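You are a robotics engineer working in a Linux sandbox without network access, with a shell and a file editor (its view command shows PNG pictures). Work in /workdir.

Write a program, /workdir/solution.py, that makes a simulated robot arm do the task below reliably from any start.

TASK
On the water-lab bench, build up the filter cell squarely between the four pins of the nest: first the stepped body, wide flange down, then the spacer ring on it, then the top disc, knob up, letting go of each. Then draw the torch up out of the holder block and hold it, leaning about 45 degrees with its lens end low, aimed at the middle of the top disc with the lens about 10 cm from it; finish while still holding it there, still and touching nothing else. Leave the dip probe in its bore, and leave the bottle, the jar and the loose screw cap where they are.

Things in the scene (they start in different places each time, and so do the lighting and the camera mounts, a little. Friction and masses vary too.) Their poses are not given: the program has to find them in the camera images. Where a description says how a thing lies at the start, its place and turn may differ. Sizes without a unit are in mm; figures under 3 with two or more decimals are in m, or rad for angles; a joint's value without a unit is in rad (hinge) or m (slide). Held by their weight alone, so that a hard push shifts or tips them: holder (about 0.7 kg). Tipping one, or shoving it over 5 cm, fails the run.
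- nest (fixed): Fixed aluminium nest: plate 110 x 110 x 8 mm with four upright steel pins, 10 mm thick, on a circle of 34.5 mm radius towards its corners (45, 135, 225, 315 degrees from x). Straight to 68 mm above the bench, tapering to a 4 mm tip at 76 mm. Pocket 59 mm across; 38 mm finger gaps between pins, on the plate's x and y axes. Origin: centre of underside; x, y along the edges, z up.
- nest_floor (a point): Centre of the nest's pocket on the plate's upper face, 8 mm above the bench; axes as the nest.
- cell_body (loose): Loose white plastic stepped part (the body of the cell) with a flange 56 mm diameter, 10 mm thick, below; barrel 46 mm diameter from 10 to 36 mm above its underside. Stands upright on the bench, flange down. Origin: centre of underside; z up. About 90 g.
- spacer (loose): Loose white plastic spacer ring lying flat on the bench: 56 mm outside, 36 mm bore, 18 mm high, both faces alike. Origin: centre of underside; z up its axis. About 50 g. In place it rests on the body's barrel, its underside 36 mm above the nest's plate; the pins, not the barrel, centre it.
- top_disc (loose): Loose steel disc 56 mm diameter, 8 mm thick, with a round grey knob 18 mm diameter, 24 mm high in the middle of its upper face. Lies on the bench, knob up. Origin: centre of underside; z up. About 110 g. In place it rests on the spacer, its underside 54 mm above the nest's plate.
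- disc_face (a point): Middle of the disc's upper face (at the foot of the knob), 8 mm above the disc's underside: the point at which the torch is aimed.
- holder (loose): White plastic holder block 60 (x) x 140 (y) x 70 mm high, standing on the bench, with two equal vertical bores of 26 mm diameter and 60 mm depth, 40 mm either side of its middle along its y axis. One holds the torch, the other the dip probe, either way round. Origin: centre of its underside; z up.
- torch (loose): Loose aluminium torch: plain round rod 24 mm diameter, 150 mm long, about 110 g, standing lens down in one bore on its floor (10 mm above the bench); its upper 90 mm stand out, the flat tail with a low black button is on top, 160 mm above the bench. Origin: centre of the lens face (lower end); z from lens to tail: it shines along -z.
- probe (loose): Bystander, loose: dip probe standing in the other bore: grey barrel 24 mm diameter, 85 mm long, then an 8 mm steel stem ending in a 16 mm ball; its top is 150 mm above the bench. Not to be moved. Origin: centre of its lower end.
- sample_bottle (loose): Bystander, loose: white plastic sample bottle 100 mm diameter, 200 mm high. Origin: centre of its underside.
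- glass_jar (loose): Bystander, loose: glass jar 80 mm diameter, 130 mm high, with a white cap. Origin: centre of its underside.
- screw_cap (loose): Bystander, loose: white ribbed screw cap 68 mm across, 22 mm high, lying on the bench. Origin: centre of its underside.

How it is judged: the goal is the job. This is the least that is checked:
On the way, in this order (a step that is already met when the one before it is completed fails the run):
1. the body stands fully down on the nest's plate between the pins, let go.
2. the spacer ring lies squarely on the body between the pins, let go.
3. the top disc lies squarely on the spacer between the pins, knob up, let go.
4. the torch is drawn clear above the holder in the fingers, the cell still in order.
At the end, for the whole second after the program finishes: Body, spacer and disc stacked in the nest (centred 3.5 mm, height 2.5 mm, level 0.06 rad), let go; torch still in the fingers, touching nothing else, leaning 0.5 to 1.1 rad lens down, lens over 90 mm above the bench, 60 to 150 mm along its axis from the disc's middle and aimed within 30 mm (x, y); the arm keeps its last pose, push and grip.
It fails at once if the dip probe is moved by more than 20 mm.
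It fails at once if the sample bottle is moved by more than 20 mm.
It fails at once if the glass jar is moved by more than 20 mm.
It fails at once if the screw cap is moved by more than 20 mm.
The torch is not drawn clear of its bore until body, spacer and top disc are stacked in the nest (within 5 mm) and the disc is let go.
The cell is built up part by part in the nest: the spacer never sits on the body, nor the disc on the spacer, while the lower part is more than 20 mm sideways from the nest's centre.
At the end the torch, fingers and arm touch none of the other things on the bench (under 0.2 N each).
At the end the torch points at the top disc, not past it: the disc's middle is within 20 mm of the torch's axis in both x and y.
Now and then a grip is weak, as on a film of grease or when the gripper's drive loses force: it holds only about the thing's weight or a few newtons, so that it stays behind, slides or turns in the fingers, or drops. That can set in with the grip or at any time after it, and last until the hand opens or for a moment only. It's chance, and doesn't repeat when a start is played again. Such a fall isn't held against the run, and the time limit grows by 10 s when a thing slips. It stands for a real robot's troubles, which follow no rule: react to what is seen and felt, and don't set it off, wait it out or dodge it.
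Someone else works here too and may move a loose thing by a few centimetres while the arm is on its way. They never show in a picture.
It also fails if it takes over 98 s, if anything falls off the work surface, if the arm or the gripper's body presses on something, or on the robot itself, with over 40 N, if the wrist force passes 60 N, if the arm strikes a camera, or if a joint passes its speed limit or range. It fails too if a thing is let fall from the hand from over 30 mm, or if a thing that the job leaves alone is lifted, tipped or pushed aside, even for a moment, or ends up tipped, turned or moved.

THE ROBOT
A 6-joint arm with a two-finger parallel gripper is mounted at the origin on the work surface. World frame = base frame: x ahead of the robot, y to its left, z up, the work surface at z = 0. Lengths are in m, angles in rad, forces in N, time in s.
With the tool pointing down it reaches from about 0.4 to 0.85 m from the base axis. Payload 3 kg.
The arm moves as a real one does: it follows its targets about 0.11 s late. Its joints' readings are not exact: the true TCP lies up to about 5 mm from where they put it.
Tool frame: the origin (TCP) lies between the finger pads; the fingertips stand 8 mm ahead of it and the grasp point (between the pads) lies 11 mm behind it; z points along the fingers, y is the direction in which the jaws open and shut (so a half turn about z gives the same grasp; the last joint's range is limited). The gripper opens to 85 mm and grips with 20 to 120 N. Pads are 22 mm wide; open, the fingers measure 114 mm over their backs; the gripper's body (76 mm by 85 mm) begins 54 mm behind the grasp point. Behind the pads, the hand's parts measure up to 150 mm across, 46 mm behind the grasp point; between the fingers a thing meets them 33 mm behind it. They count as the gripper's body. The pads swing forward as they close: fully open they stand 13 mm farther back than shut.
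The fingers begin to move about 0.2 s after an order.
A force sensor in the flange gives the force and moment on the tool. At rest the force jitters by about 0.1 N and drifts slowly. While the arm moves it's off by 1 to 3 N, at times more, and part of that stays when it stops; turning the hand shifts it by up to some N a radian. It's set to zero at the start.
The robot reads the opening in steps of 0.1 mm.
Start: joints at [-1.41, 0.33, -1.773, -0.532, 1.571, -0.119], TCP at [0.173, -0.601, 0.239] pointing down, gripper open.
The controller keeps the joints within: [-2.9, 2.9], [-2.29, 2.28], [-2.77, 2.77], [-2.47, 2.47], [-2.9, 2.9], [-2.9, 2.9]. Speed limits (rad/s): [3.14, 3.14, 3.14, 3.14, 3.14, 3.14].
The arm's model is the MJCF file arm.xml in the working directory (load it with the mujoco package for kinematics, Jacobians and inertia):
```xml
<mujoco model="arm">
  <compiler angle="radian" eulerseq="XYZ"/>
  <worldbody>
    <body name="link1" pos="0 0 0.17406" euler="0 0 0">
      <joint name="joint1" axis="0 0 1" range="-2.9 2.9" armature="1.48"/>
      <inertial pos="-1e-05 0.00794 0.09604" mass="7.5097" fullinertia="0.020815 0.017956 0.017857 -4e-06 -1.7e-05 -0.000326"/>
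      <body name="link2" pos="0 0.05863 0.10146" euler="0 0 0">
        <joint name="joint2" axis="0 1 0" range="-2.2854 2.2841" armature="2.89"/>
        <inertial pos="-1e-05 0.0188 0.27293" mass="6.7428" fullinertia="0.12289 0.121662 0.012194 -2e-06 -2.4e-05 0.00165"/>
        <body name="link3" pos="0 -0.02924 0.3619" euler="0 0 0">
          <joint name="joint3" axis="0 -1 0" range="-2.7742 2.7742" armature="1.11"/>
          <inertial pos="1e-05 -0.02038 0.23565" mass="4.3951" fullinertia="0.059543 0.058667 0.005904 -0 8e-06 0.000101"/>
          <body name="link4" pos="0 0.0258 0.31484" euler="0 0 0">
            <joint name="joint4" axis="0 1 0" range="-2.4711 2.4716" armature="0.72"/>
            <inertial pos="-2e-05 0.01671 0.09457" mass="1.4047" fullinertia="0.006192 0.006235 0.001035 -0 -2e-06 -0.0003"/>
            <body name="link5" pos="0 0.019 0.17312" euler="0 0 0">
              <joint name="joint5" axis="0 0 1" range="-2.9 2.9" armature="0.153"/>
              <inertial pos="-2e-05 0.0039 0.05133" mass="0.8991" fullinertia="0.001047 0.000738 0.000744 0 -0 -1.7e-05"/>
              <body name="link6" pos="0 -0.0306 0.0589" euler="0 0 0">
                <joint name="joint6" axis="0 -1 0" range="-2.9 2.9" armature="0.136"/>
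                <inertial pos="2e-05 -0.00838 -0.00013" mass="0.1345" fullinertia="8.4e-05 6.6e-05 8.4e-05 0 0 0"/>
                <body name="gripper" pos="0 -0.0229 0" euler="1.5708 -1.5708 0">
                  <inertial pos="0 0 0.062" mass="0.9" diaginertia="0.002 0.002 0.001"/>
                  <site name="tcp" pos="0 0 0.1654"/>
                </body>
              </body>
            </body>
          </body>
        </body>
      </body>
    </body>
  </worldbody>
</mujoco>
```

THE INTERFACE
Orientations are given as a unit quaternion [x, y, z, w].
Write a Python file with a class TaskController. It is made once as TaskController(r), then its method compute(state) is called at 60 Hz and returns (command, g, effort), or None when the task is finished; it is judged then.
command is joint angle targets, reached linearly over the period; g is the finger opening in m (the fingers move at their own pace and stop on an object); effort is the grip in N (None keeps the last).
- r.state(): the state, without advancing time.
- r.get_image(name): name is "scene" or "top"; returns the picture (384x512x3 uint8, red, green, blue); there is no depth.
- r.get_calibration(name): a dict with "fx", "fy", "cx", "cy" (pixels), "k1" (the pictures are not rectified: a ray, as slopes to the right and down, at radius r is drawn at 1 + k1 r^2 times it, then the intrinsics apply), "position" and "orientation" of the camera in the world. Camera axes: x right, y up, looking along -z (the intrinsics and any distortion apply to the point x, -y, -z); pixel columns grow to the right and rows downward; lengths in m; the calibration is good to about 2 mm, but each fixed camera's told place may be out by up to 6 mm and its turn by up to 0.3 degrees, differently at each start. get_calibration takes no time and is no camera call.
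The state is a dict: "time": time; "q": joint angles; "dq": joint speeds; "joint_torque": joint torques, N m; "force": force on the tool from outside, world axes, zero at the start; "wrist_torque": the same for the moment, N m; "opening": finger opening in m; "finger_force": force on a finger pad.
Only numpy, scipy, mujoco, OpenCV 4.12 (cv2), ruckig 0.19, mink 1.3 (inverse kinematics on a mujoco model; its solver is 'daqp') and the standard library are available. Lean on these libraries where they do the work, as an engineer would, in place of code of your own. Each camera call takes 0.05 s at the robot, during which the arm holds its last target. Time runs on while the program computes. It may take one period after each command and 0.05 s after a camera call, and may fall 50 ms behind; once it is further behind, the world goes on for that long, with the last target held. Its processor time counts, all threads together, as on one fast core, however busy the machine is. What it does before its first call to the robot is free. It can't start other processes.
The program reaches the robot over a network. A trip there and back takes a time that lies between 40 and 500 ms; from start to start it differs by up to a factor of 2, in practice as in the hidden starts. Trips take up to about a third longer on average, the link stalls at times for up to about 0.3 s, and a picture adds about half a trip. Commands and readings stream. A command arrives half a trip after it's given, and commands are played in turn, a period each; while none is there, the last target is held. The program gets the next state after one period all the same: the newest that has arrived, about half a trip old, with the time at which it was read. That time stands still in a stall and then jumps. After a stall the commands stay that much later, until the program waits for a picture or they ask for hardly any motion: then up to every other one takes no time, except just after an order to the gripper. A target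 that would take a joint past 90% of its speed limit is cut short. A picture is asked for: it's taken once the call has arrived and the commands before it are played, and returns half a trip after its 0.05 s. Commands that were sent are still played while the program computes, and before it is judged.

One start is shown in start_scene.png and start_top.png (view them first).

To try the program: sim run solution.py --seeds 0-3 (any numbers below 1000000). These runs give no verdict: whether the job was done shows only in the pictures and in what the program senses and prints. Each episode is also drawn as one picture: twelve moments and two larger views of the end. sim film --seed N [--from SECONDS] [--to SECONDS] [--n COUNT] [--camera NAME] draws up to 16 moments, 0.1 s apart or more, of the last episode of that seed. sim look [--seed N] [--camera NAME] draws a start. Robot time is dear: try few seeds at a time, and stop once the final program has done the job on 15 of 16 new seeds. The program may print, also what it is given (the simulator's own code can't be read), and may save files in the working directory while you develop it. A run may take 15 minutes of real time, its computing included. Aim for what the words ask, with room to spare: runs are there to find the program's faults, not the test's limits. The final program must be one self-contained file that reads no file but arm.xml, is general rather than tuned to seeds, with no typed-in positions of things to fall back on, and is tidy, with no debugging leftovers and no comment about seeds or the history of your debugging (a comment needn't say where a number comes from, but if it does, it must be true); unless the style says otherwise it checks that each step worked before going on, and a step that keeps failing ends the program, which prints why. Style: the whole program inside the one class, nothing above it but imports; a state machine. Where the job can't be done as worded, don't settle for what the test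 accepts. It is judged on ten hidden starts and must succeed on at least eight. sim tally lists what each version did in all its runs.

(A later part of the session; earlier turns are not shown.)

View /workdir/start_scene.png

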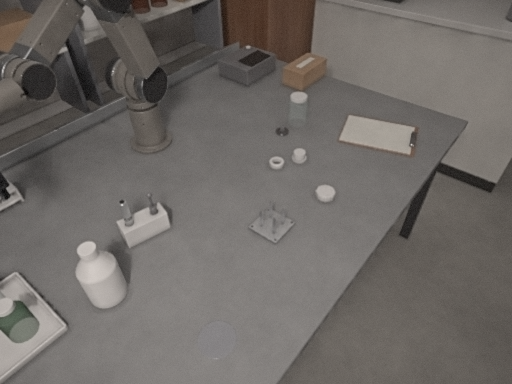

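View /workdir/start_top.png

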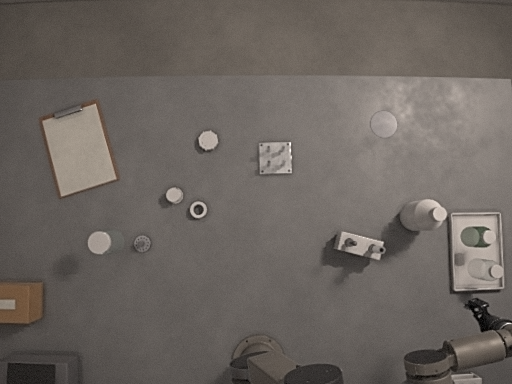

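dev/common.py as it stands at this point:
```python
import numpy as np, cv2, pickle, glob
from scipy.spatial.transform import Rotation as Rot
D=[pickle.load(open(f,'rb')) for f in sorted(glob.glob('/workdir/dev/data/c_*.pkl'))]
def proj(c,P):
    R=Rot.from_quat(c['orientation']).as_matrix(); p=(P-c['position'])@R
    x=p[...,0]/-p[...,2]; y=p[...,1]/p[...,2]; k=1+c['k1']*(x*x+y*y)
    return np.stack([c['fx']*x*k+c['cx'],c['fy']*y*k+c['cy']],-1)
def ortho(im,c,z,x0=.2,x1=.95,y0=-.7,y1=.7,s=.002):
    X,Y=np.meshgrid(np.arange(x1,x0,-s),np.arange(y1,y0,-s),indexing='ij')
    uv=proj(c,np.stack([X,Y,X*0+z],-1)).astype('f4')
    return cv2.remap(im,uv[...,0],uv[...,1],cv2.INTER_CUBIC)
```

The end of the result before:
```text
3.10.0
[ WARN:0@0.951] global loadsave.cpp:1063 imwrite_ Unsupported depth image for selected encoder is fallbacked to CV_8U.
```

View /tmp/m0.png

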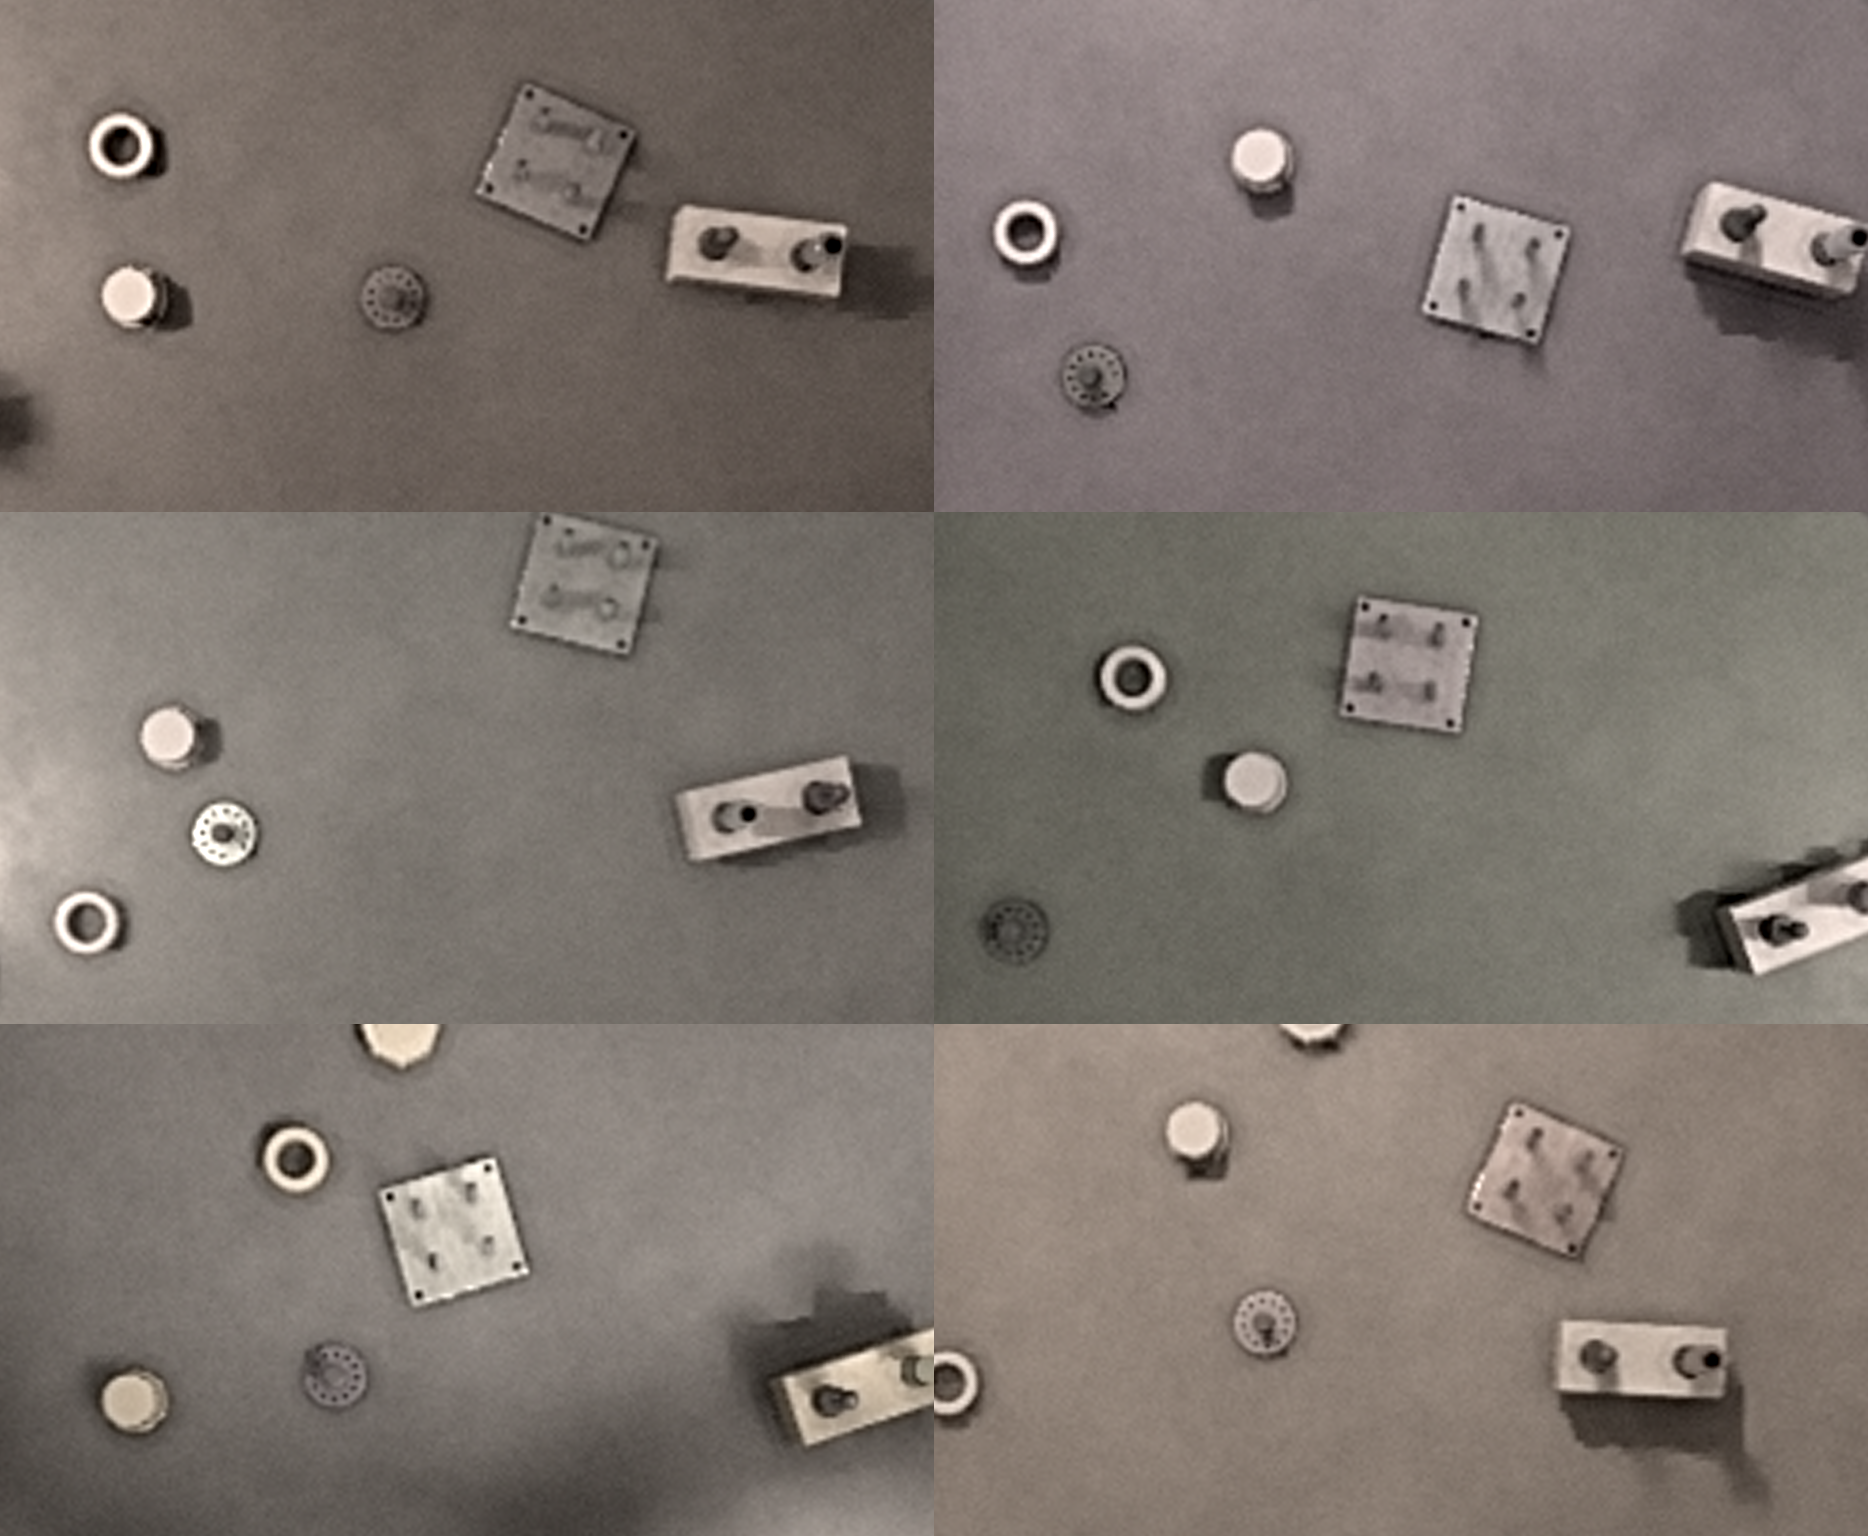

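```bash
cd /workdir/dev; cat > vis.py <<'E'
import numpy as np, cv2
from scipy.spatial.transform import Rotation
class V:
    @staticmethod
    def project(cal, points):
        p = (points - cal["position"]) @ Rotation.from_quat(cal["orientation"]).as_matrix()
        x, y = p[..., 0] / -p[..., 2], p[..., 1] / p[..., 2]
        k = 1 + cal["k1"] * (x * x + y * y)
        return np.stack([cal["fx"] * x * k + cal["cx"], cal["fy"] * y * k + cal["cy"]], -1)
    def plan_view(self, view, z, corner, shape, step):
        gray, cal = view
        x, y = np.meshgrid(*(corner[i] + step * np.arange(shape[i]) for i in (0, 1)), indexing="ij")
        uv = self.project(cal, np.stack([x, y, np.full_like(x, z)], -1)).astype(np.float32)
        return cv2.remap(gray, uv, None, cv2.INTER_CUBIC, borderMode=cv2.BORDER_REPLICATE)
    def features(self, plan, step, soft):
        def blur(s): return cv2.GaussianBlur(plan, (0, 0), s / step)
        fine, level = blur(0.0012), blur(0.006) + 10
        gx, gy = (g * 0.003 / step / level for g in np.gradient(fine))
        size = np.sqrt(gx * gx + gy * gy + soft * soft)
        dot = (blur(0.0035) - fine) / level * 2
        return {"x": gx / size, "y": gy / size, "dot": dot / np.sqrt(dot * dot + soft * soft)}
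    @staticmethod
    def rim(z, radius, sign=1, n=24):
        a = np.arange(n) * 2 * np.pi / n
        u = np.c_[np.cos(a), np.sin(a)]
        return z, radius * u, -sign * u
    @staticmethod
    def oblong(z, hx, hy):
        pts=[];nor=[]
        for s in (-1,1):
            for t in np.arange(-hx+.006,hx-.005,.012): pts.append((t,s*hy)); nor.append((0,-s))
            for t in np.linspace(-hy+.006,hy-.006,int(hy/.006)): pts.append((s*hx,t)); nor.append((-s,0))
        return z,np.array(pts),np.array(nor,float)
    def match(self, view, model, centre, reach, step, yaws, soft=0.08, lift=0.):
        n = np.round(np.broadcast_to(reach,2) / step).astype(int)
        pad = int(max(np.linalg.norm(p, axis=1).max() for _, p, _ in model) / step) + 3
        corner = np.asarray(centre) - (n + pad) * step
        h, w = 2 * n + 1
        layers = {z: self.features(self.plan_view(view, z + lift, corner, 2 * (n + pad) + 1, step), step, soft) for z in {m[0] for m in model}}
        total = np.zeros((len(yaws), h, w), np.float32)
        for score, yaw in zip(total, yaws):
            turn = Rotation.from_euler("z", yaw).as_matrix()[:2, :2].T
            for z, points, normals in model:
                f = layers[z]
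                cells = np.round(points @ turn / step).astype(int) + pad
                wgt = 1 / len(points) / len(model)
                for k, (i, j) in enumerate(cells):
                    if normals is None:
                        score += wgt * f["dot"][i:i + h, j:j + w]
                    else:
                        nx, ny = (normals[k] @ turn * wgt).tolist()
                        score += nx * f["x"][i:i + h, j:j + w] + ny * f["y"][i:i + h, j:j + w]
        return total, np.asarray(centre) - n * step
    def peaks(self, total, corner, step, yaws, count):
        best = total.max(0); out=[]
        for _ in range(count):
            i, j = np.unravel_index(best.argmax(), best.shape)
            out.append((np.r_[corner + step * np.array([i, j]), yaws[total[:, i, j].argmax()]], float(best[i, j])))
            cv2.circle(best, (int(j), int(i)), int(0.02 / step), -1, -1)
        return out
E
cat > t1.py <<'E'
from common import *; from vis import V; import time
cv2.setNumThreads(1)
v=V()
def dots(z,p): return z,np.array(p),None
sq=np.array([[1,1],[1,-1],[-1,1],[-1,-1]])
M={'spacer':([v.rim(.018,.028),v.rim(.018,.018,-1)],[0]),
'body':([v.rim(.036,.023)],[0]),
'cap':([v.rim(.022,.034)],[0]),
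'jar':([v.rim(.13,.037)],[0]),
'bottle':([v.rim(.2,.022)],[0]),
'disc':([dots(.008,v.rim(0,.0205,n=12)[1])],np.radians([0,7.5,15,22.5])),
'nest':([dots(.008,sq*.046),v.oblong(.008,.055,.055)],np.radians(np.arange(-45,45,4))),
'holder':([v.oblong(.07,.03,.07)],np.radians(np.arange(-90,90,5)))}
R={}
for n,(m,y) in M.items():
  print(n); R[n]=[]
  for k,d in enumerate(D):
    view=(d['im']['top'][0].astype('f4').mean(2),d['cal']['top'])
    st=.004 if n=='holder' else .002
    t=time.time();tot,c=v.match(view,m,(.55,0),(.32,.62),st,y)
    P=v.peaks(tot,c,st,y,3); R[n].append(P)
    if k<24: print('  ',k,' | '.join('%.3f %.3f %.2f s=%.2f'%(*p,s) for p,s in P),'%.2fs'%(time.time()-t))
pickle.dump(R,open('/tmp/R.pkl','wb'))
E
OMP_NUM_THREADS=1 python t1.py
```

```text
spacer
   0 0.626 0.308 0.00 s=0.97 | 0.430 -0.576 0.00 s=0.43 | 0.474 -0.306 0.00 s=0.36 0.08s
   1 0.514 0.094 0.00 s=0.97 | 0.492 -0.560 0.00 s=0.49 | 0.610 -0.356 0.00 s=0.41 0.04s
   2 0.628 0.310 0.00 s=0.98 | 0.390 -0.554 0.00 s=0.54 | 0.544 -0.224 0.00 s=0.40 0.04s
   3 0.570 0.310 0.00 s=0.97 | 0.440 -0.232 0.00 s=0.48 | 0.472 -0.150 0.00 s=0.38 0.04s
   4 0.550 0.336 0.00 s=0.97 | 0.472 -0.600 0.00 s=0.44 | 0.530 -0.384 0.00 s=0.36 0.05s
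   5 0.412 0.254 0.00 s=0.98 | 0.464 -0.610 0.00 s=0.49 | 0.484 -0.244 0.00 s=0.44 0.04s
   6 0.544 0.220 0.00 s=0.97 | 0.666 -0.166 0.00 s=0.42 | 0.744 0.056 0.00 s=0.34 0.04s
   7 0.588 0.346 0.00 s=0.96 | 0.414 -0.604 0.00 s=0.47 | 0.524 -0.198 0.00 s=0.41 0.04s
   8 0.636 0.152 0.00 s=0.97 | 0.760 0.066 0.00 s=0.34 | 0.452 -0.404 0.00 s=0.32 0.03s
   9 0.360 0.370 0.00 s=0.97 | 0.500 -0.450 0.00 s=0.46 | 0.610 0.276 0.00 s=0.44 0.03s
   10 0.592 0.196 0.00 s=0.97 | 0.566 -0.210 0.00 s=0.50 | 0.542 -0.128 0.00 s=0.46 0.03s
   11 0.534 0.054 0.00 s=0.96 | 0.546 -0.332 0.00 s=0.36 | 0.768 0.106 0.00 s=0.33 0.03s
   12 0.572 0.272 0.00 s=0.97 | 0.552 0.092 0.00 s=0.41 | 0.482 -0.618 0.00 s=0.40 0.03s
   13 0.508 0.030 0.00 s=0.97 | 0.496 -0.240 0.00 s=0.47 | 0.468 -0.160 0.00 s=0.45 0.03s
   14 0.390 0.340 0.00 s=0.96 | 0.466 -0.610 0.00 s=0.51 | 0.468 0.218 0.00 s=0.49 0.04s
   15 0.682 0.184 0.00 s=0.97 | 0.668 -0.152 0.00 s=0.45 | 0.706 -0.240 0.00 s=0.43 0.04s
   16 0.522 0.112 0.00 s=0.96 | 0.346 -0.594 0.00 s=0.46 | 0.404 -0.426 0.00 s=0.45 0.04s
   17 0.610 0.240 0.00 s=0.97 | 0.414 -0.414 0.00 s=0.42 | 0.424 -0.604 0.00 s=0.41 0.04s
   18 0.540 0.210 0.00 s=0.98 | 0.420 -0.548 0.00 s=0.55 | 0.484 -0.358 0.00 s=0.42 0.04s
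   19 0.494 0.270 0.00 s=0.97 | 0.414 -0.620 0.00 s=0.53 | 0.532 -0.408 0.00 s=0.46 0.04s
   20 0.438 0.406 0.00 s=0.97 | 0.456 -0.264 0.00 s=0.47 | 0.460 -0.176 0.00 s=0.42 0.04s
   21 0.698 0.138 0.00 s=0.97 | 0.410 0.184 0.00 s=0.46 | 0.564 -0.324 0.00 s=0.38 0.04s
   22 0.410 0.190 0.00 s=0.98 | 0.624 0.244 0.00 s=0.53 | 0.474 -0.370 0.00 s=0.40 0.04s
   23 0.408 0.136 0.00 s=0.98 | 0.456 -0.606 0.00 s=0.46 | 0.384 0.316 0.00 s=0.41 0.04s
body
   0 0.494 0.222 0.00 s=0.95 | 0.430 -0.566 0.00 s=0.86 | 0.624 0.304 0.00 s=0.59 0.03s
   1 0.522 0.256 0.00 s=0.92 | 0.490 -0.552 0.00 s=0.79 | 0.654 -0.264 0.00 s=0.53 0.03s
   2 0.492 0.298 0.00 s=0.95 | 0.390 -0.546 0.00 s=0.74 | 0.512 -0.308 0.00 s=0.54 0.03s
   3 0.596 0.150 0.00 s=0.94 | 0.568 0.306 0.00 s=0.46 | 0.508 0.156 0.00 s=0.46 0.03s
   4 0.616 0.124 0.00 s=0.94 | 0.472 -0.590 0.00 s=0.82 | 0.548 0.330 0.00 s=0.54 0.03s
   5 0.538 0.220 0.00 s=0.94 | 0.464 -0.602 0.00 s=0.84 | 0.412 0.250 0.00 s=0.56 0.03s
   6 0.434 0.204 0.00 s=0.93 | 0.542 0.216 0.00 s=0.50 | 0.658 -0.258 0.00 s=0.49 0.03s
   7 0.414 -0.596 0.00 s=0.90 | 0.440 0.166 0.00 s=0.90 | 0.586 0.340 0.00 s=0.51 0.03s
   8 0.422 0.298 0.00 s=0.92 | 0.446 -0.356 0.00 s=0.50 | 0.842 0.560 0.00 s=0.49 0.03s
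   9 0.516 0.244 0.00 s=0.92 | 0.376 -0.544 0.00 s=0.84 | 0.360 0.364 0.00 s=0.63 0.03s
   10 0.380 0.386 0.00 s=0.92 | 0.400 -0.566 0.00 s=0.87 | 0.542 -0.108 0.00 s=0.50 0.03s
   11 0.596 0.270 0.00 s=0.92 | 0.506 -0.418 0.00 s=0.49 | 0.536 -0.374 0.00 s=0.49 0.03s
   12 0.552 0.092 0.00 s=0.89 | 0.480 -0.610 0.00 s=0.88 | 0.662 -0.236 0.00 s=0.52 0.03s
   13 0.464 0.282 0.00 s=0.92 | 0.490 -0.192 0.00 s=0.49 | 0.842 0.564 0.00 s=0.47 0.03s
   14 0.556 0.264 0.00 s=0.93 | 0.466 -0.600 0.00 s=0.76 | 0.392 0.336 0.00 s=0.54 0.03s
   15 0.532 0.292 0.00 s=0.88 | 0.506 -0.552 0.00 s=0.79 | 0.678 -0.138 0.00 s=0.55 0.03s
   16 0.590 0.316 0.00 s=0.90 | 0.348 -0.584 0.00 s=0.82 | 0.522 0.112 0.00 s=0.54 0.03s
   17 0.424 -0.596 0.00 s=0.91 | 0.518 0.132 0.00 s=0.87 | 0.412 -0.430 0.00 s=0.55 0.03s
   18 0.422 -0.540 0.00 s=0.91 | 0.540 0.316 0.00 s=0.90 | 0.520 -0.260 0.00 s=0.48 0.03s
   19 0.414 -0.612 0.00 s=0.96 | 0.510 0.150 0.00 s=0.88 | 0.494 0.266 0.00 s=0.57 0.03s
   20 0.660 0.184 0.00 s=0.93 | 0.484 0.120 0.00 s=0.45 | 0.854 0.574 0.00 s=0.45 0.03s
   21 0.410 0.184 0.00 s=0.91 | 0.414 -0.614 0.00 s=0.84 | 0.842 0.562 0.00 s=0.45 0.03s
   22 0.538 0.406 0.00 s=0.95 | 0.432 -0.620 0.00 s=0.71 | 0.496 -0.332 0.00 s=0.58 0.03s
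   23 0.576 0.190 0.00 s=0.92 | 0.456 -0.598 0.00 s=0.84 | 0.580 -0.224 0.00 s=0.54 0.03s
cap
   0 0.782 0.112 0.00 s=0.92 | 0.482 -0.298 0.00 s=0.60 | 0.404 0.536 0.00 s=0.51 0.04s
   1 0.806 0.102 0.00 s=0.94 | 0.418 0.528 0.00 s=0.66 | 0.536 -0.178 0.00 s=0.49 0.04s
   2 0.820 0.134 0.00 s=0.94 | 0.420 0.544 0.00 s=0.61 | 0.540 -0.212 0.00 s=0.51 0.03s
   3 0.740 0.072 0.00 s=0.87 | 0.396 0.576 0.00 s=0.61 | 0.456 -0.180 0.00 s=0.47 0.03s
   4 0.814 0.082 0.00 s=0.90 | 0.542 -0.352 0.00 s=0.61 | 0.398 0.516 0.00 s=0.56 0.04s
   5 0.786 0.160 0.00 s=0.91 | 0.348 0.560 0.00 s=0.55 | 0.480 -0.148 0.00 s=0.50 0.03s
   6 0.736 0.052 0.00 s=0.91 | 0.666 -0.204 0.00 s=0.54 | 0.372 0.552 0.00 s=0.49 0.03s
   7 0.804 0.104 0.00 s=0.90 | 0.516 -0.194 0.00 s=0.48 | 0.388 0.532 0.00 s=0.45 0.03s
   8 0.754 0.060 0.00 s=0.94 | 0.432 -0.358 0.00 s=0.54 | 0.368 0.574 0.00 s=0.52 0.03s
   9 0.752 0.078 0.00 s=0.91 | 0.336 0.530 0.00 s=0.70 | 0.518 -0.352 0.00 s=0.61 0.04s
   10 0.740 0.122 0.00 s=0.93 | 0.534 -0.122 0.00 s=0.57 | 0.560 -0.208 0.00 s=0.57 0.04s
   11 0.758 0.104 0.00 s=0.92 | 0.532 -0.366 0.00 s=0.56 | 0.402 0.498 0.00 s=0.54 0.03s
   12 0.724 0.168 0.00 s=0.91 | 0.662 -0.140 0.00 s=0.47 | 0.374 0.590 0.00 s=0.46 0.04s
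   13 0.748 0.098 0.00 s=0.91 | 0.466 -0.154 0.00 s=0.58 | 0.494 -0.236 0.00 s=0.54 0.04s
   14 0.826 0.152 0.00 s=0.90 | 0.358 0.562 0.00 s=0.67 | 0.490 -0.266 0.00 s=0.57 0.03s
   15 0.814 0.114 0.00 s=0.93 | 0.684 -0.188 0.00 s=0.59 | 0.700 -0.236 0.00 s=0.49 0.03s
   16 0.730 0.102 0.00 s=0.91 | 0.356 0.564 0.00 s=0.68 | 0.428 -0.326 0.00 s=0.56 0.03s
   17 0.818 0.096 0.00 s=0.94 | 0.386 -0.336 0.00 s=0.54 | 0.420 -0.424 0.00 s=0.47 0.03s
   18 0.762 0.164 0.00 s=0.94 | 0.492 -0.300 0.00 s=0.46 | 0.388 0.596 0.00 s=0.45 0.04s
   19 0.798 0.152 0.00 s=0.94 | 0.564 -0.318 0.00 s=0.49 | 0.430 0.570 0.00 s=0.46 0.03s
   20 0.774 0.080 0.00 s=0.86 | 0.460 -0.170 0.00 s=0.50 | 0.458 -0.212 0.00 s=0.46 0.04s
   21 0.776 0.052 0.00 s=0.92 | 0.560 -0.270 0.00 s=0.51 | 0.510 -0.002 0.00 s=0.49 0.04s
   22 0.732 0.140 0.00 s=0.91 | 0.450 0.590 0.00 s=0.63 | 0.478 -0.366 0.00 s=0.52 0.04s
   23 0.816 0.092 0.00 s=0.93 | 0.552 -0.272 0.00 s=0.55 | 0.412 0.526 0.00 s=0.55 0.04s
jar
   0 0.404 0.492 0.00 s=0.87 | 0.424 -0.436 0.00 s=0.47 | 0.468 -0.044 0.00 s=0.37 0.04s
   1 0.418 0.484 0.00 s=0.86 | 0.588 -0.316 0.00 s=0.54 | 0.474 -0.432 0.00 s=0.51 0.03s
   2 0.418 0.498 0.00 s=0.87 | 0.398 -0.428 0.00 s=0.52 | 0.578 -0.082 0.00 s=0.40 0.03s
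   3 0.398 0.528 0.00 s=0.87 | 0.404 -0.508 0.00 s=0.48 | 0.794 0.522 0.00 s=0.39 0.03s
   4 0.398 0.472 0.00 s=0.91 | 0.524 -0.324 0.00 s=0.46 | 0.538 -0.274 0.00 s=0.45 0.03s
   5 0.354 0.512 0.00 s=0.93 | 0.452 -0.472 0.00 s=0.49 | 0.444 -0.520 0.00 s=0.42 0.04s
   6 0.376 0.504 0.00 s=0.88 | 0.636 -0.156 0.00 s=0.51 | 0.648 -0.224 0.00 s=0.44 0.04s
   7 0.394 0.492 0.00 s=0.90 | 0.404 -0.466 0.00 s=0.36 | 0.518 -0.252 0.00 s=0.35 0.03s
   8 0.372 0.526 0.00 s=0.86 | 0.374 0.478 0.00 s=0.44 | 0.576 0.002 0.00 s=0.38 0.03s
   9 0.342 0.486 0.00 s=0.60 | 0.386 -0.426 0.00 s=0.51 | 0.522 -0.018 0.00 s=0.38 0.04s
   10 0.364 0.486 0.00 s=0.90 | 0.396 -0.444 0.00 s=0.51 | 0.410 -0.464 0.00 s=0.36 0.04s
   11 0.404 0.456 0.00 s=0.85 | 0.530 -0.302 0.00 s=0.47 | 0.522 -0.334 0.00 s=0.40 0.03s
   12 0.376 0.548 0.00 s=0.92 | 0.464 -0.472 0.00 s=0.41 | 0.646 -0.136 0.00 s=0.41 0.03s
   13 0.396 0.478 0.00 s=0.91 | 0.470 -0.146 0.00 s=0.41 | 0.642 -0.024 0.00 s=0.40 0.04s
   14 0.364 0.516 0.00 s=0.75 | 0.462 -0.468 0.00 s=0.49 | 0.654 -0.106 0.00 s=0.37 0.03s
   15 0.446 0.466 0.00 s=0.88 | 0.654 -0.144 0.00 s=0.45 | 0.676 -0.210 0.00 s=0.40 0.03s
   16 0.360 0.520 0.00 s=0.75 | 0.362 -0.452 0.00 s=0.50 | 0.398 -0.376 0.00 s=0.41 0.03s
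   17 0.316 0.492 0.00 s=0.92 | 0.428 -0.568 0.00 s=0.42 | 0.384 -0.314 0.00 s=0.37 0.03s
   18 0.388 0.540 0.00 s=0.93 | 0.438 -0.470 0.00 s=0.39 | 0.418 -0.424 0.00 s=0.39 0.03s
   19 0.430 0.522 0.00 s=0.92 | 0.546 -0.306 0.00 s=0.42 | 0.546 -0.084 0.00 s=0.37 0.03s
   20 0.434 0.526 0.00 s=0.87 | 0.480 -0.506 0.00 s=0.42 | 0.492 -0.560 0.00 s=0.37 0.03s
   21 0.398 0.510 0.00 s=0.92 | 0.548 -0.214 0.00 s=0.41 | 0.468 -0.036 0.00 s=0.41 0.03s
   22 0.446 0.540 0.00 s=0.92 | 0.430 -0.488 0.00 s=0.49 | 0.442 -0.536 0.00 s=0.42 0.03s
   23 0.412 0.478 0.00 s=0.92 | 0.536 -0.258 0.00 s=0.48 | 0.678 -0.058 0.00 s=0.47 0.03s
bottle
   0 0.596 0.266 0.00 s=0.98 | 0.480 0.190 0.00 s=0.90 | 0.426 -0.494 0.00 s=0.88 0.03s
   1 0.500 0.080 0.00 s=0.97 | 0.480 -0.484 0.00 s=0.88 | 0.504 0.216 0.00 s=0.82 0.03s
   2 0.596 0.264 0.00 s=0.97 | 0.392 -0.480 0.00 s=0.87 | 0.478 0.054 0.00 s=0.79 0.03s
   3 0.552 0.264 0.00 s=0.97 | 0.494 0.132 0.00 s=0.84 | 0.576 0.128 0.00 s=0.81 0.02s
   4 0.528 0.286 0.00 s=0.97 | 0.460 -0.518 0.00 s=0.86 | 0.582 0.104 0.00 s=0.86 0.03s
   5 0.410 0.216 0.00 s=0.97 | 0.458 -0.528 0.00 s=0.89 | 0.518 0.188 0.00 s=0.89 0.03s
   6 0.528 0.186 0.00 s=0.97 | 0.430 0.170 0.00 s=0.89 | 0.390 -0.486 0.00 s=0.57 0.03s
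   7 0.562 0.296 0.00 s=0.97 | 0.412 -0.520 0.00 s=0.93 | 0.434 0.138 0.00 s=0.91 0.03s
   8 0.604 0.132 0.00 s=0.97 | 0.454 -0.548 0.00 s=0.87 | 0.418 0.254 0.00 s=0.85 0.03s
   9 0.368 0.316 0.00 s=0.98 | 0.382 -0.478 0.00 s=0.90 | 0.502 0.204 0.00 s=0.89 0.03s
   10 0.566 0.166 0.00 s=0.97 | 0.400 -0.498 0.00 s=0.86 | 0.380 0.330 0.00 s=0.72 0.03s
   11 0.516 0.044 0.00 s=0.96 | 0.572 0.230 0.00 s=0.86 | 0.386 0.162 0.00 s=0.72 0.03s
   12 0.550 0.234 0.00 s=0.97 | 0.530 0.078 0.00 s=0.94 | 0.520 0.322 0.00 s=0.88 0.03s
   13 0.498 0.022 0.00 s=0.97 | 0.458 0.238 0.00 s=0.88 | 0.564 0.294 0.00 s=0.87 0.03s
   14 0.396 0.294 0.00 s=0.97 | 0.464 0.186 0.00 s=0.92 | 0.460 -0.526 0.00 s=0.86 0.03s
   15 0.648 0.158 0.00 s=0.97 | 0.516 0.250 0.00 s=0.87 | 0.542 0.074 0.00 s=0.84 0.03s
   16 0.506 0.100 0.00 s=0.96 | 0.354 -0.510 0.00 s=0.88 | 0.562 0.274 0.00 s=0.77 0.03s
   17 0.578 0.204 0.00 s=0.96 | 0.498 0.108 0.00 s=0.92 | 0.420 -0.520 0.00 s=0.90 0.03s
   18 0.526 0.180 0.00 s=0.98 | 0.422 -0.474 0.00 s=0.95 | 0.522 0.270 0.00 s=0.87 0.03s
   19 0.484 0.230 0.00 s=0.97 | 0.416 -0.536 0.00 s=0.94 | 0.498 0.126 0.00 s=0.94 0.03s
   20 0.436 0.352 0.00 s=0.96 | 0.482 0.106 0.00 s=0.84 | 0.476 -0.564 0.00 s=0.83 0.03s
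   21 0.658 0.120 0.00 s=0.96 | 0.408 0.158 0.00 s=0.94 | 0.412 -0.536 0.00 s=0.88 0.03s
   22 0.408 0.162 0.00 s=0.98 | 0.594 0.208 0.00 s=0.94 | 0.426 -0.546 0.00 s=0.85 0.03s
   23 0.408 0.112 0.00 s=0.97 | 0.386 0.268 0.00 s=0.92 | 0.552 0.156 0.00 s=0.87 0.03s
disc
   0 0.534 0.374 0.00 s=0.90 | 0.514 0.206 0.26 s=0.62 | 0.498 -0.322 0.13 s=0.55 0.03s
   1 0.624 0.194 0.39 s=0.86 | 0.586 -0.368 0.39 s=0.55 | 0.628 -0.364 0.39 s=0.52 0.02s
   2 0.492 0.068 0.13 s=0.74 | 0.628 0.294 0.13 s=0.60 | 0.488 0.278 0.26 s=0.55 0.03s
   3 0.504 0.158 0.13 s=0.94 | 0.446 -0.164 0.39 s=0.58 | 0.414 -0.238 0.39 s=0.51 0.03s
   4 0.422 0.278 0.13 s=0.88 | 0.468 -0.112 0.00 s=0.59 | 0.528 -0.306 0.00 s=0.58 0.03s
   5 0.508 0.304 0.39 s=0.84 | 0.542 0.196 0.13 s=0.63 | 0.504 -0.256 0.39 s=0.57 0.03s
   6 0.418 0.376 0.00 s=0.85 | 0.460 0.208 0.00 s=0.60 | 0.636 -0.178 0.39 s=0.60 0.03s
   7 0.550 0.268 0.13 s=0.87 | 0.532 -0.176 0.00 s=0.57 | 0.494 0.032 0.13 s=0.52 0.03s
   8 0.444 0.118 0.00 s=0.92 | 0.436 -0.302 0.39 s=0.66 | 0.446 -0.340 0.00 s=0.54 0.03s
   9 0.614 0.278 0.39 s=0.90 | 0.528 0.222 0.39 s=0.63 | 0.360 0.358 0.26 s=0.61 0.03s
   10 0.446 0.196 0.13 s=0.73 | 0.548 -0.232 0.39 s=0.53 | 0.588 -0.218 0.26 s=0.53 0.03s
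   11 0.382 0.192 0.13 s=0.96 | 0.538 -0.426 0.00 s=0.62 | 0.498 -0.430 0.00 s=0.58 0.03s
   12 0.538 0.378 0.39 s=0.90 | 0.642 -0.134 0.00 s=0.59 | 0.678 -0.124 0.00 s=0.57 0.03s
   13 0.478 -0.132 0.13 s=0.76 | 0.588 0.348 0.39 s=0.64 | 0.444 -0.144 0.00 s=0.61 0.03s
   14 0.470 0.218 0.39 s=0.84 | 0.522 -0.330 0.26 s=0.62 | 0.490 -0.338 0.00 s=0.54 0.03s
   15 0.560 0.086 0.26 s=0.83 | 0.642 -0.140 0.13 s=0.67 | 0.644 -0.226 0.39 s=0.62 0.03s
   16 0.454 0.170 0.00 s=0.84 | 0.380 -0.442 0.13 s=0.71 | 0.416 -0.448 0.13 s=0.58 0.03s
   17 0.382 0.348 0.26 s=0.85 | 0.398 -0.314 0.00 s=0.82 | 0.444 -0.428 0.39 s=0.65 0.03s
   18 0.430 0.334 0.13 s=0.89 | 0.494 -0.376 0.00 s=0.62 | 0.530 0.208 0.26 s=0.52 0.03s
   19 0.440 0.366 0.39 s=0.89 | 0.550 -0.308 0.00 s=0.63 | 0.524 -0.386 0.39 s=0.61 0.03s
   20 0.492 0.122 0.13 s=0.89 | 0.436 -0.278 0.13 s=0.57 | 0.402 -0.176 0.26 s=0.54 0.03s
   21 0.422 0.094 0.13 s=0.88 | 0.558 -0.208 0.26 s=0.54 | 0.576 -0.324 0.00 s=0.53 0.03s
   22 0.628 0.248 0.13 s=0.94 | 0.442 -0.294 0.26 s=0.63 | 0.452 -0.378 0.26 s=0.63 0.03s
   23 0.382 0.320 0.13 s=0.89 | 0.560 -0.212 0.39 s=0.64 | 0.498 -0.268 0.13 s=0.59 0.03s
nest
   0 0.496 -0.056 0.47 s=0.94 | 0.458 -0.368 -0.58 s=0.44 | 0.422 -0.542 0.68 s=0.41 0.29s
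   1 0.528 -0.150 -0.51 s=0.97 | 0.486 -0.496 -0.30 s=0.48 | 0.646 -0.302 -0.79 s=0.44 0.27s
   2 0.614 -0.080 -0.44 s=0.90 | 0.388 -0.490 0.40 s=0.49 | 0.568 -0.184 -0.72 s=0.46 0.31s
   3 0.466 0.026 0.05 s=0.93 | 0.510 0.096 -0.58 s=0.44 | 0.454 0.122 0.19 s=0.44 0.33s
   4 0.518 -0.086 -0.30 s=0.94 | 0.566 -0.320 -0.23 s=0.44 | 0.544 -0.314 -0.23 s=0.44 0.32s
   5 0.678 0.004 -0.23 s=0.91 | 0.464 -0.540 -0.37 s=0.48 | 0.502 0.236 0.68 s=0.43 0.31s
   6 0.556 0.058 -0.44 s=0.94 | 0.640 0.020 -0.44 s=0.46 | 0.594 0.142 -0.44 s=0.46 0.33s
   7 0.540 0.066 -0.09 s=0.92 | 0.818 0.602 0.26 s=0.44 | 0.446 0.088 -0.30 s=0.41 0.29s
   8 0.574 0.012 0.26 s=0.97 | 0.436 -0.344 0.33 s=0.42 | 0.458 -0.342 -0.37 s=0.42 0.29s
   9 0.542 0.004 0.26 s=0.94 | 0.386 -0.490 -0.51 s=0.48 | 0.486 -0.422 -0.37 s=0.43 0.28s
   10 0.478 0.018 -0.37 s=0.92 | 0.402 -0.510 -0.37 s=0.45 | 0.368 -0.604 -0.37 s=0.43 0.27s
   11 0.468 -0.078 -0.51 s=0.90 | 0.556 -0.356 -0.37 s=0.45 | 0.396 -0.600 -0.16 s=0.44 0.27s
   12 0.514 -0.040 -0.30 s=0.94 | 0.382 -0.616 -0.02 s=0.43 | 0.606 -0.064 -0.16 s=0.43 0.27s
   13 0.684 -0.016 -0.44 s=0.96 | 0.724 0.066 -0.44 s=0.46 | 0.414 -0.608 -0.37 s=0.46 0.28s
   14 0.696 -0.106 -0.23 s=0.89 | 0.456 -0.538 0.54 s=0.45 | 0.480 0.310 0.47 s=0.40 0.29s
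   15 0.512 -0.144 0.33 s=0.94 | 0.594 -0.226 0.33 s=0.45 | 0.670 -0.224 0.26 s=0.44 0.28s
   16 0.520 -0.092 -0.16 s=0.91 | 0.354 -0.524 -0.51 s=0.47 | 0.340 -0.560 -0.44 s=0.43 0.30s
   17 0.622 -0.006 -0.16 s=0.95 | 0.360 -0.424 0.40 s=0.43 | 0.384 -0.606 -0.65 s=0.42 0.24s
   18 0.648 0.092 -0.44 s=0.91 | 0.686 0.176 -0.44 s=0.44 | 0.426 -0.492 0.19 s=0.43 0.26s
   19 0.550 -0.070 -0.44 s=0.98 | 0.480 -0.430 0.61 s=0.44 | 0.428 -0.588 0.19 s=0.44 0.25s
   20 0.620 -0.130 -0.44 s=0.88 | 0.480 -0.606 0.26 s=0.43 | 0.490 -0.142 -0.72 s=0.41 0.28s
   21 0.490 -0.024 0.05 s=0.93 | 0.486 0.066 0.05 s=0.45 | 0.578 -0.256 -0.23 s=0.42 0.28s
   22 0.612 -0.114 0.12 s=0.96 | 0.430 -0.584 -0.16 s=0.50 | 0.426 -0.558 0.47 s=0.47 0.25s
   23 0.684 -0.072 -0.37 s=0.98 | 0.528 -0.294 -0.51 s=0.48 | 0.552 -0.254 -0.37 s=0.46 0.26s
holder
   0 0.470 -0.336 -0.17 s=0.79 | 0.474 -0.300 -0.17 s=0.53 | 0.650 0.512 -1.22 s=0.47 0.06s
   1 0.614 -0.304 -0.44 s=0.62 | 0.598 0.584 0.35 s=0.47 | 0.610 0.532 0.26 s=0.47 0.07s
   2 0.530 -0.252 -0.09 s=0.76 | 0.530 -0.212 -0.09 s=0.50 | 0.526 -0.276 -0.17 s=0.49 0.06s
   3 0.454 -0.180 -0.44 s=0.87 | 0.466 -0.156 -0.44 s=0.57 | 0.446 -0.200 -0.44 s=0.49 0.07s
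   4 0.542 -0.320 -0.26 s=0.71 | 0.550 -0.284 -0.26 s=0.53 | 0.526 -0.380 -0.26 s=0.50 0.06s
   5 0.478 -0.188 0.00 s=0.87 | 0.474 -0.152 0.09 s=0.50 | 0.478 -0.216 0.00 s=0.47 0.07s
   6 0.658 -0.200 0.17 s=0.84 | 0.650 -0.160 0.17 s=0.49 | 0.654 -0.180 0.17 s=0.47 0.06s
   7 0.518 -0.232 0.09 s=0.79 | 0.654 0.504 -1.22 s=0.46 | 0.514 -0.212 0.09 s=0.46 0.07s
   8 0.434 -0.348 0.35 s=0.83 | 0.446 -0.380 0.35 s=0.59 | 0.418 -0.308 0.35 s=0.53 0.06s
   9 0.506 -0.392 -0.17 s=0.77 | 0.510 -0.352 -0.17 s=0.55 | 0.498 -0.420 -0.17 s=0.52 0.07s
   10 0.542 -0.160 0.26 s=0.87 | 0.530 -0.120 0.26 s=0.53 | 0.550 -0.188 0.26 s=0.51 0.06s
   11 0.526 -0.360 -0.26 s=0.79 | 0.518 -0.392 -0.26 s=0.56 | 0.538 -0.312 -0.26 s=0.49 0.07s
   12 0.658 -0.180 0.17 s=0.82 | 0.666 -0.224 0.17 s=0.51 | 0.662 -0.204 0.17 s=0.47 0.06s
   13 0.478 -0.188 0.35 s=0.89 | 0.486 -0.208 0.35 s=0.57 | 0.470 -0.164 0.35 s=0.52 0.07s
   14 0.490 -0.264 0.26 s=0.79 | 0.498 -0.292 0.26 s=0.54 | 0.482 -0.224 0.17 s=0.52 0.06s
   15 0.678 -0.188 0.35 s=0.83 | 0.686 -0.212 0.35 s=0.56 | 0.654 0.512 -1.22 s=0.48 0.07s
   16 0.414 -0.364 -0.26 s=0.82 | 0.422 -0.324 -0.26 s=0.55 | 0.418 -0.344 -0.26 s=0.50 0.06s
   17 0.398 -0.360 0.35 s=0.84 | 0.410 -0.392 0.35 s=0.47 | 0.386 -0.320 0.35 s=0.47 0.07s
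   18 0.490 -0.300 -0.35 s=0.78 | 0.474 -0.344 -0.35 s=0.50 | 0.482 -0.320 -0.35 s=0.50 0.06s
   19 0.542 -0.352 -0.35 s=0.84 | 0.534 -0.372 -0.35 s=0.53 | 0.550 -0.332 -0.35 s=0.51 0.06s
   20 0.458 -0.208 0.00 s=0.78 | 0.458 -0.184 -0.09 s=0.51 | 0.454 -0.252 -0.09 s=0.48 0.06s
   21 0.554 -0.264 0.00 s=0.90 | 0.554 -0.296 0.00 s=0.57 | 0.554 -0.216 0.00 s=0.48 0.07s
   22 0.486 -0.312 -0.26 s=0.83 | 0.490 -0.292 -0.26 s=0.56 | 0.478 -0.336 -0.26 s=0.56 0.06s
   23 0.546 -0.264 -0.35 s=0.82 | 0.530 -0.304 -0.44 s=0.52 | 0.558 -0.240 -0.44 s=0.50 0.07s
```

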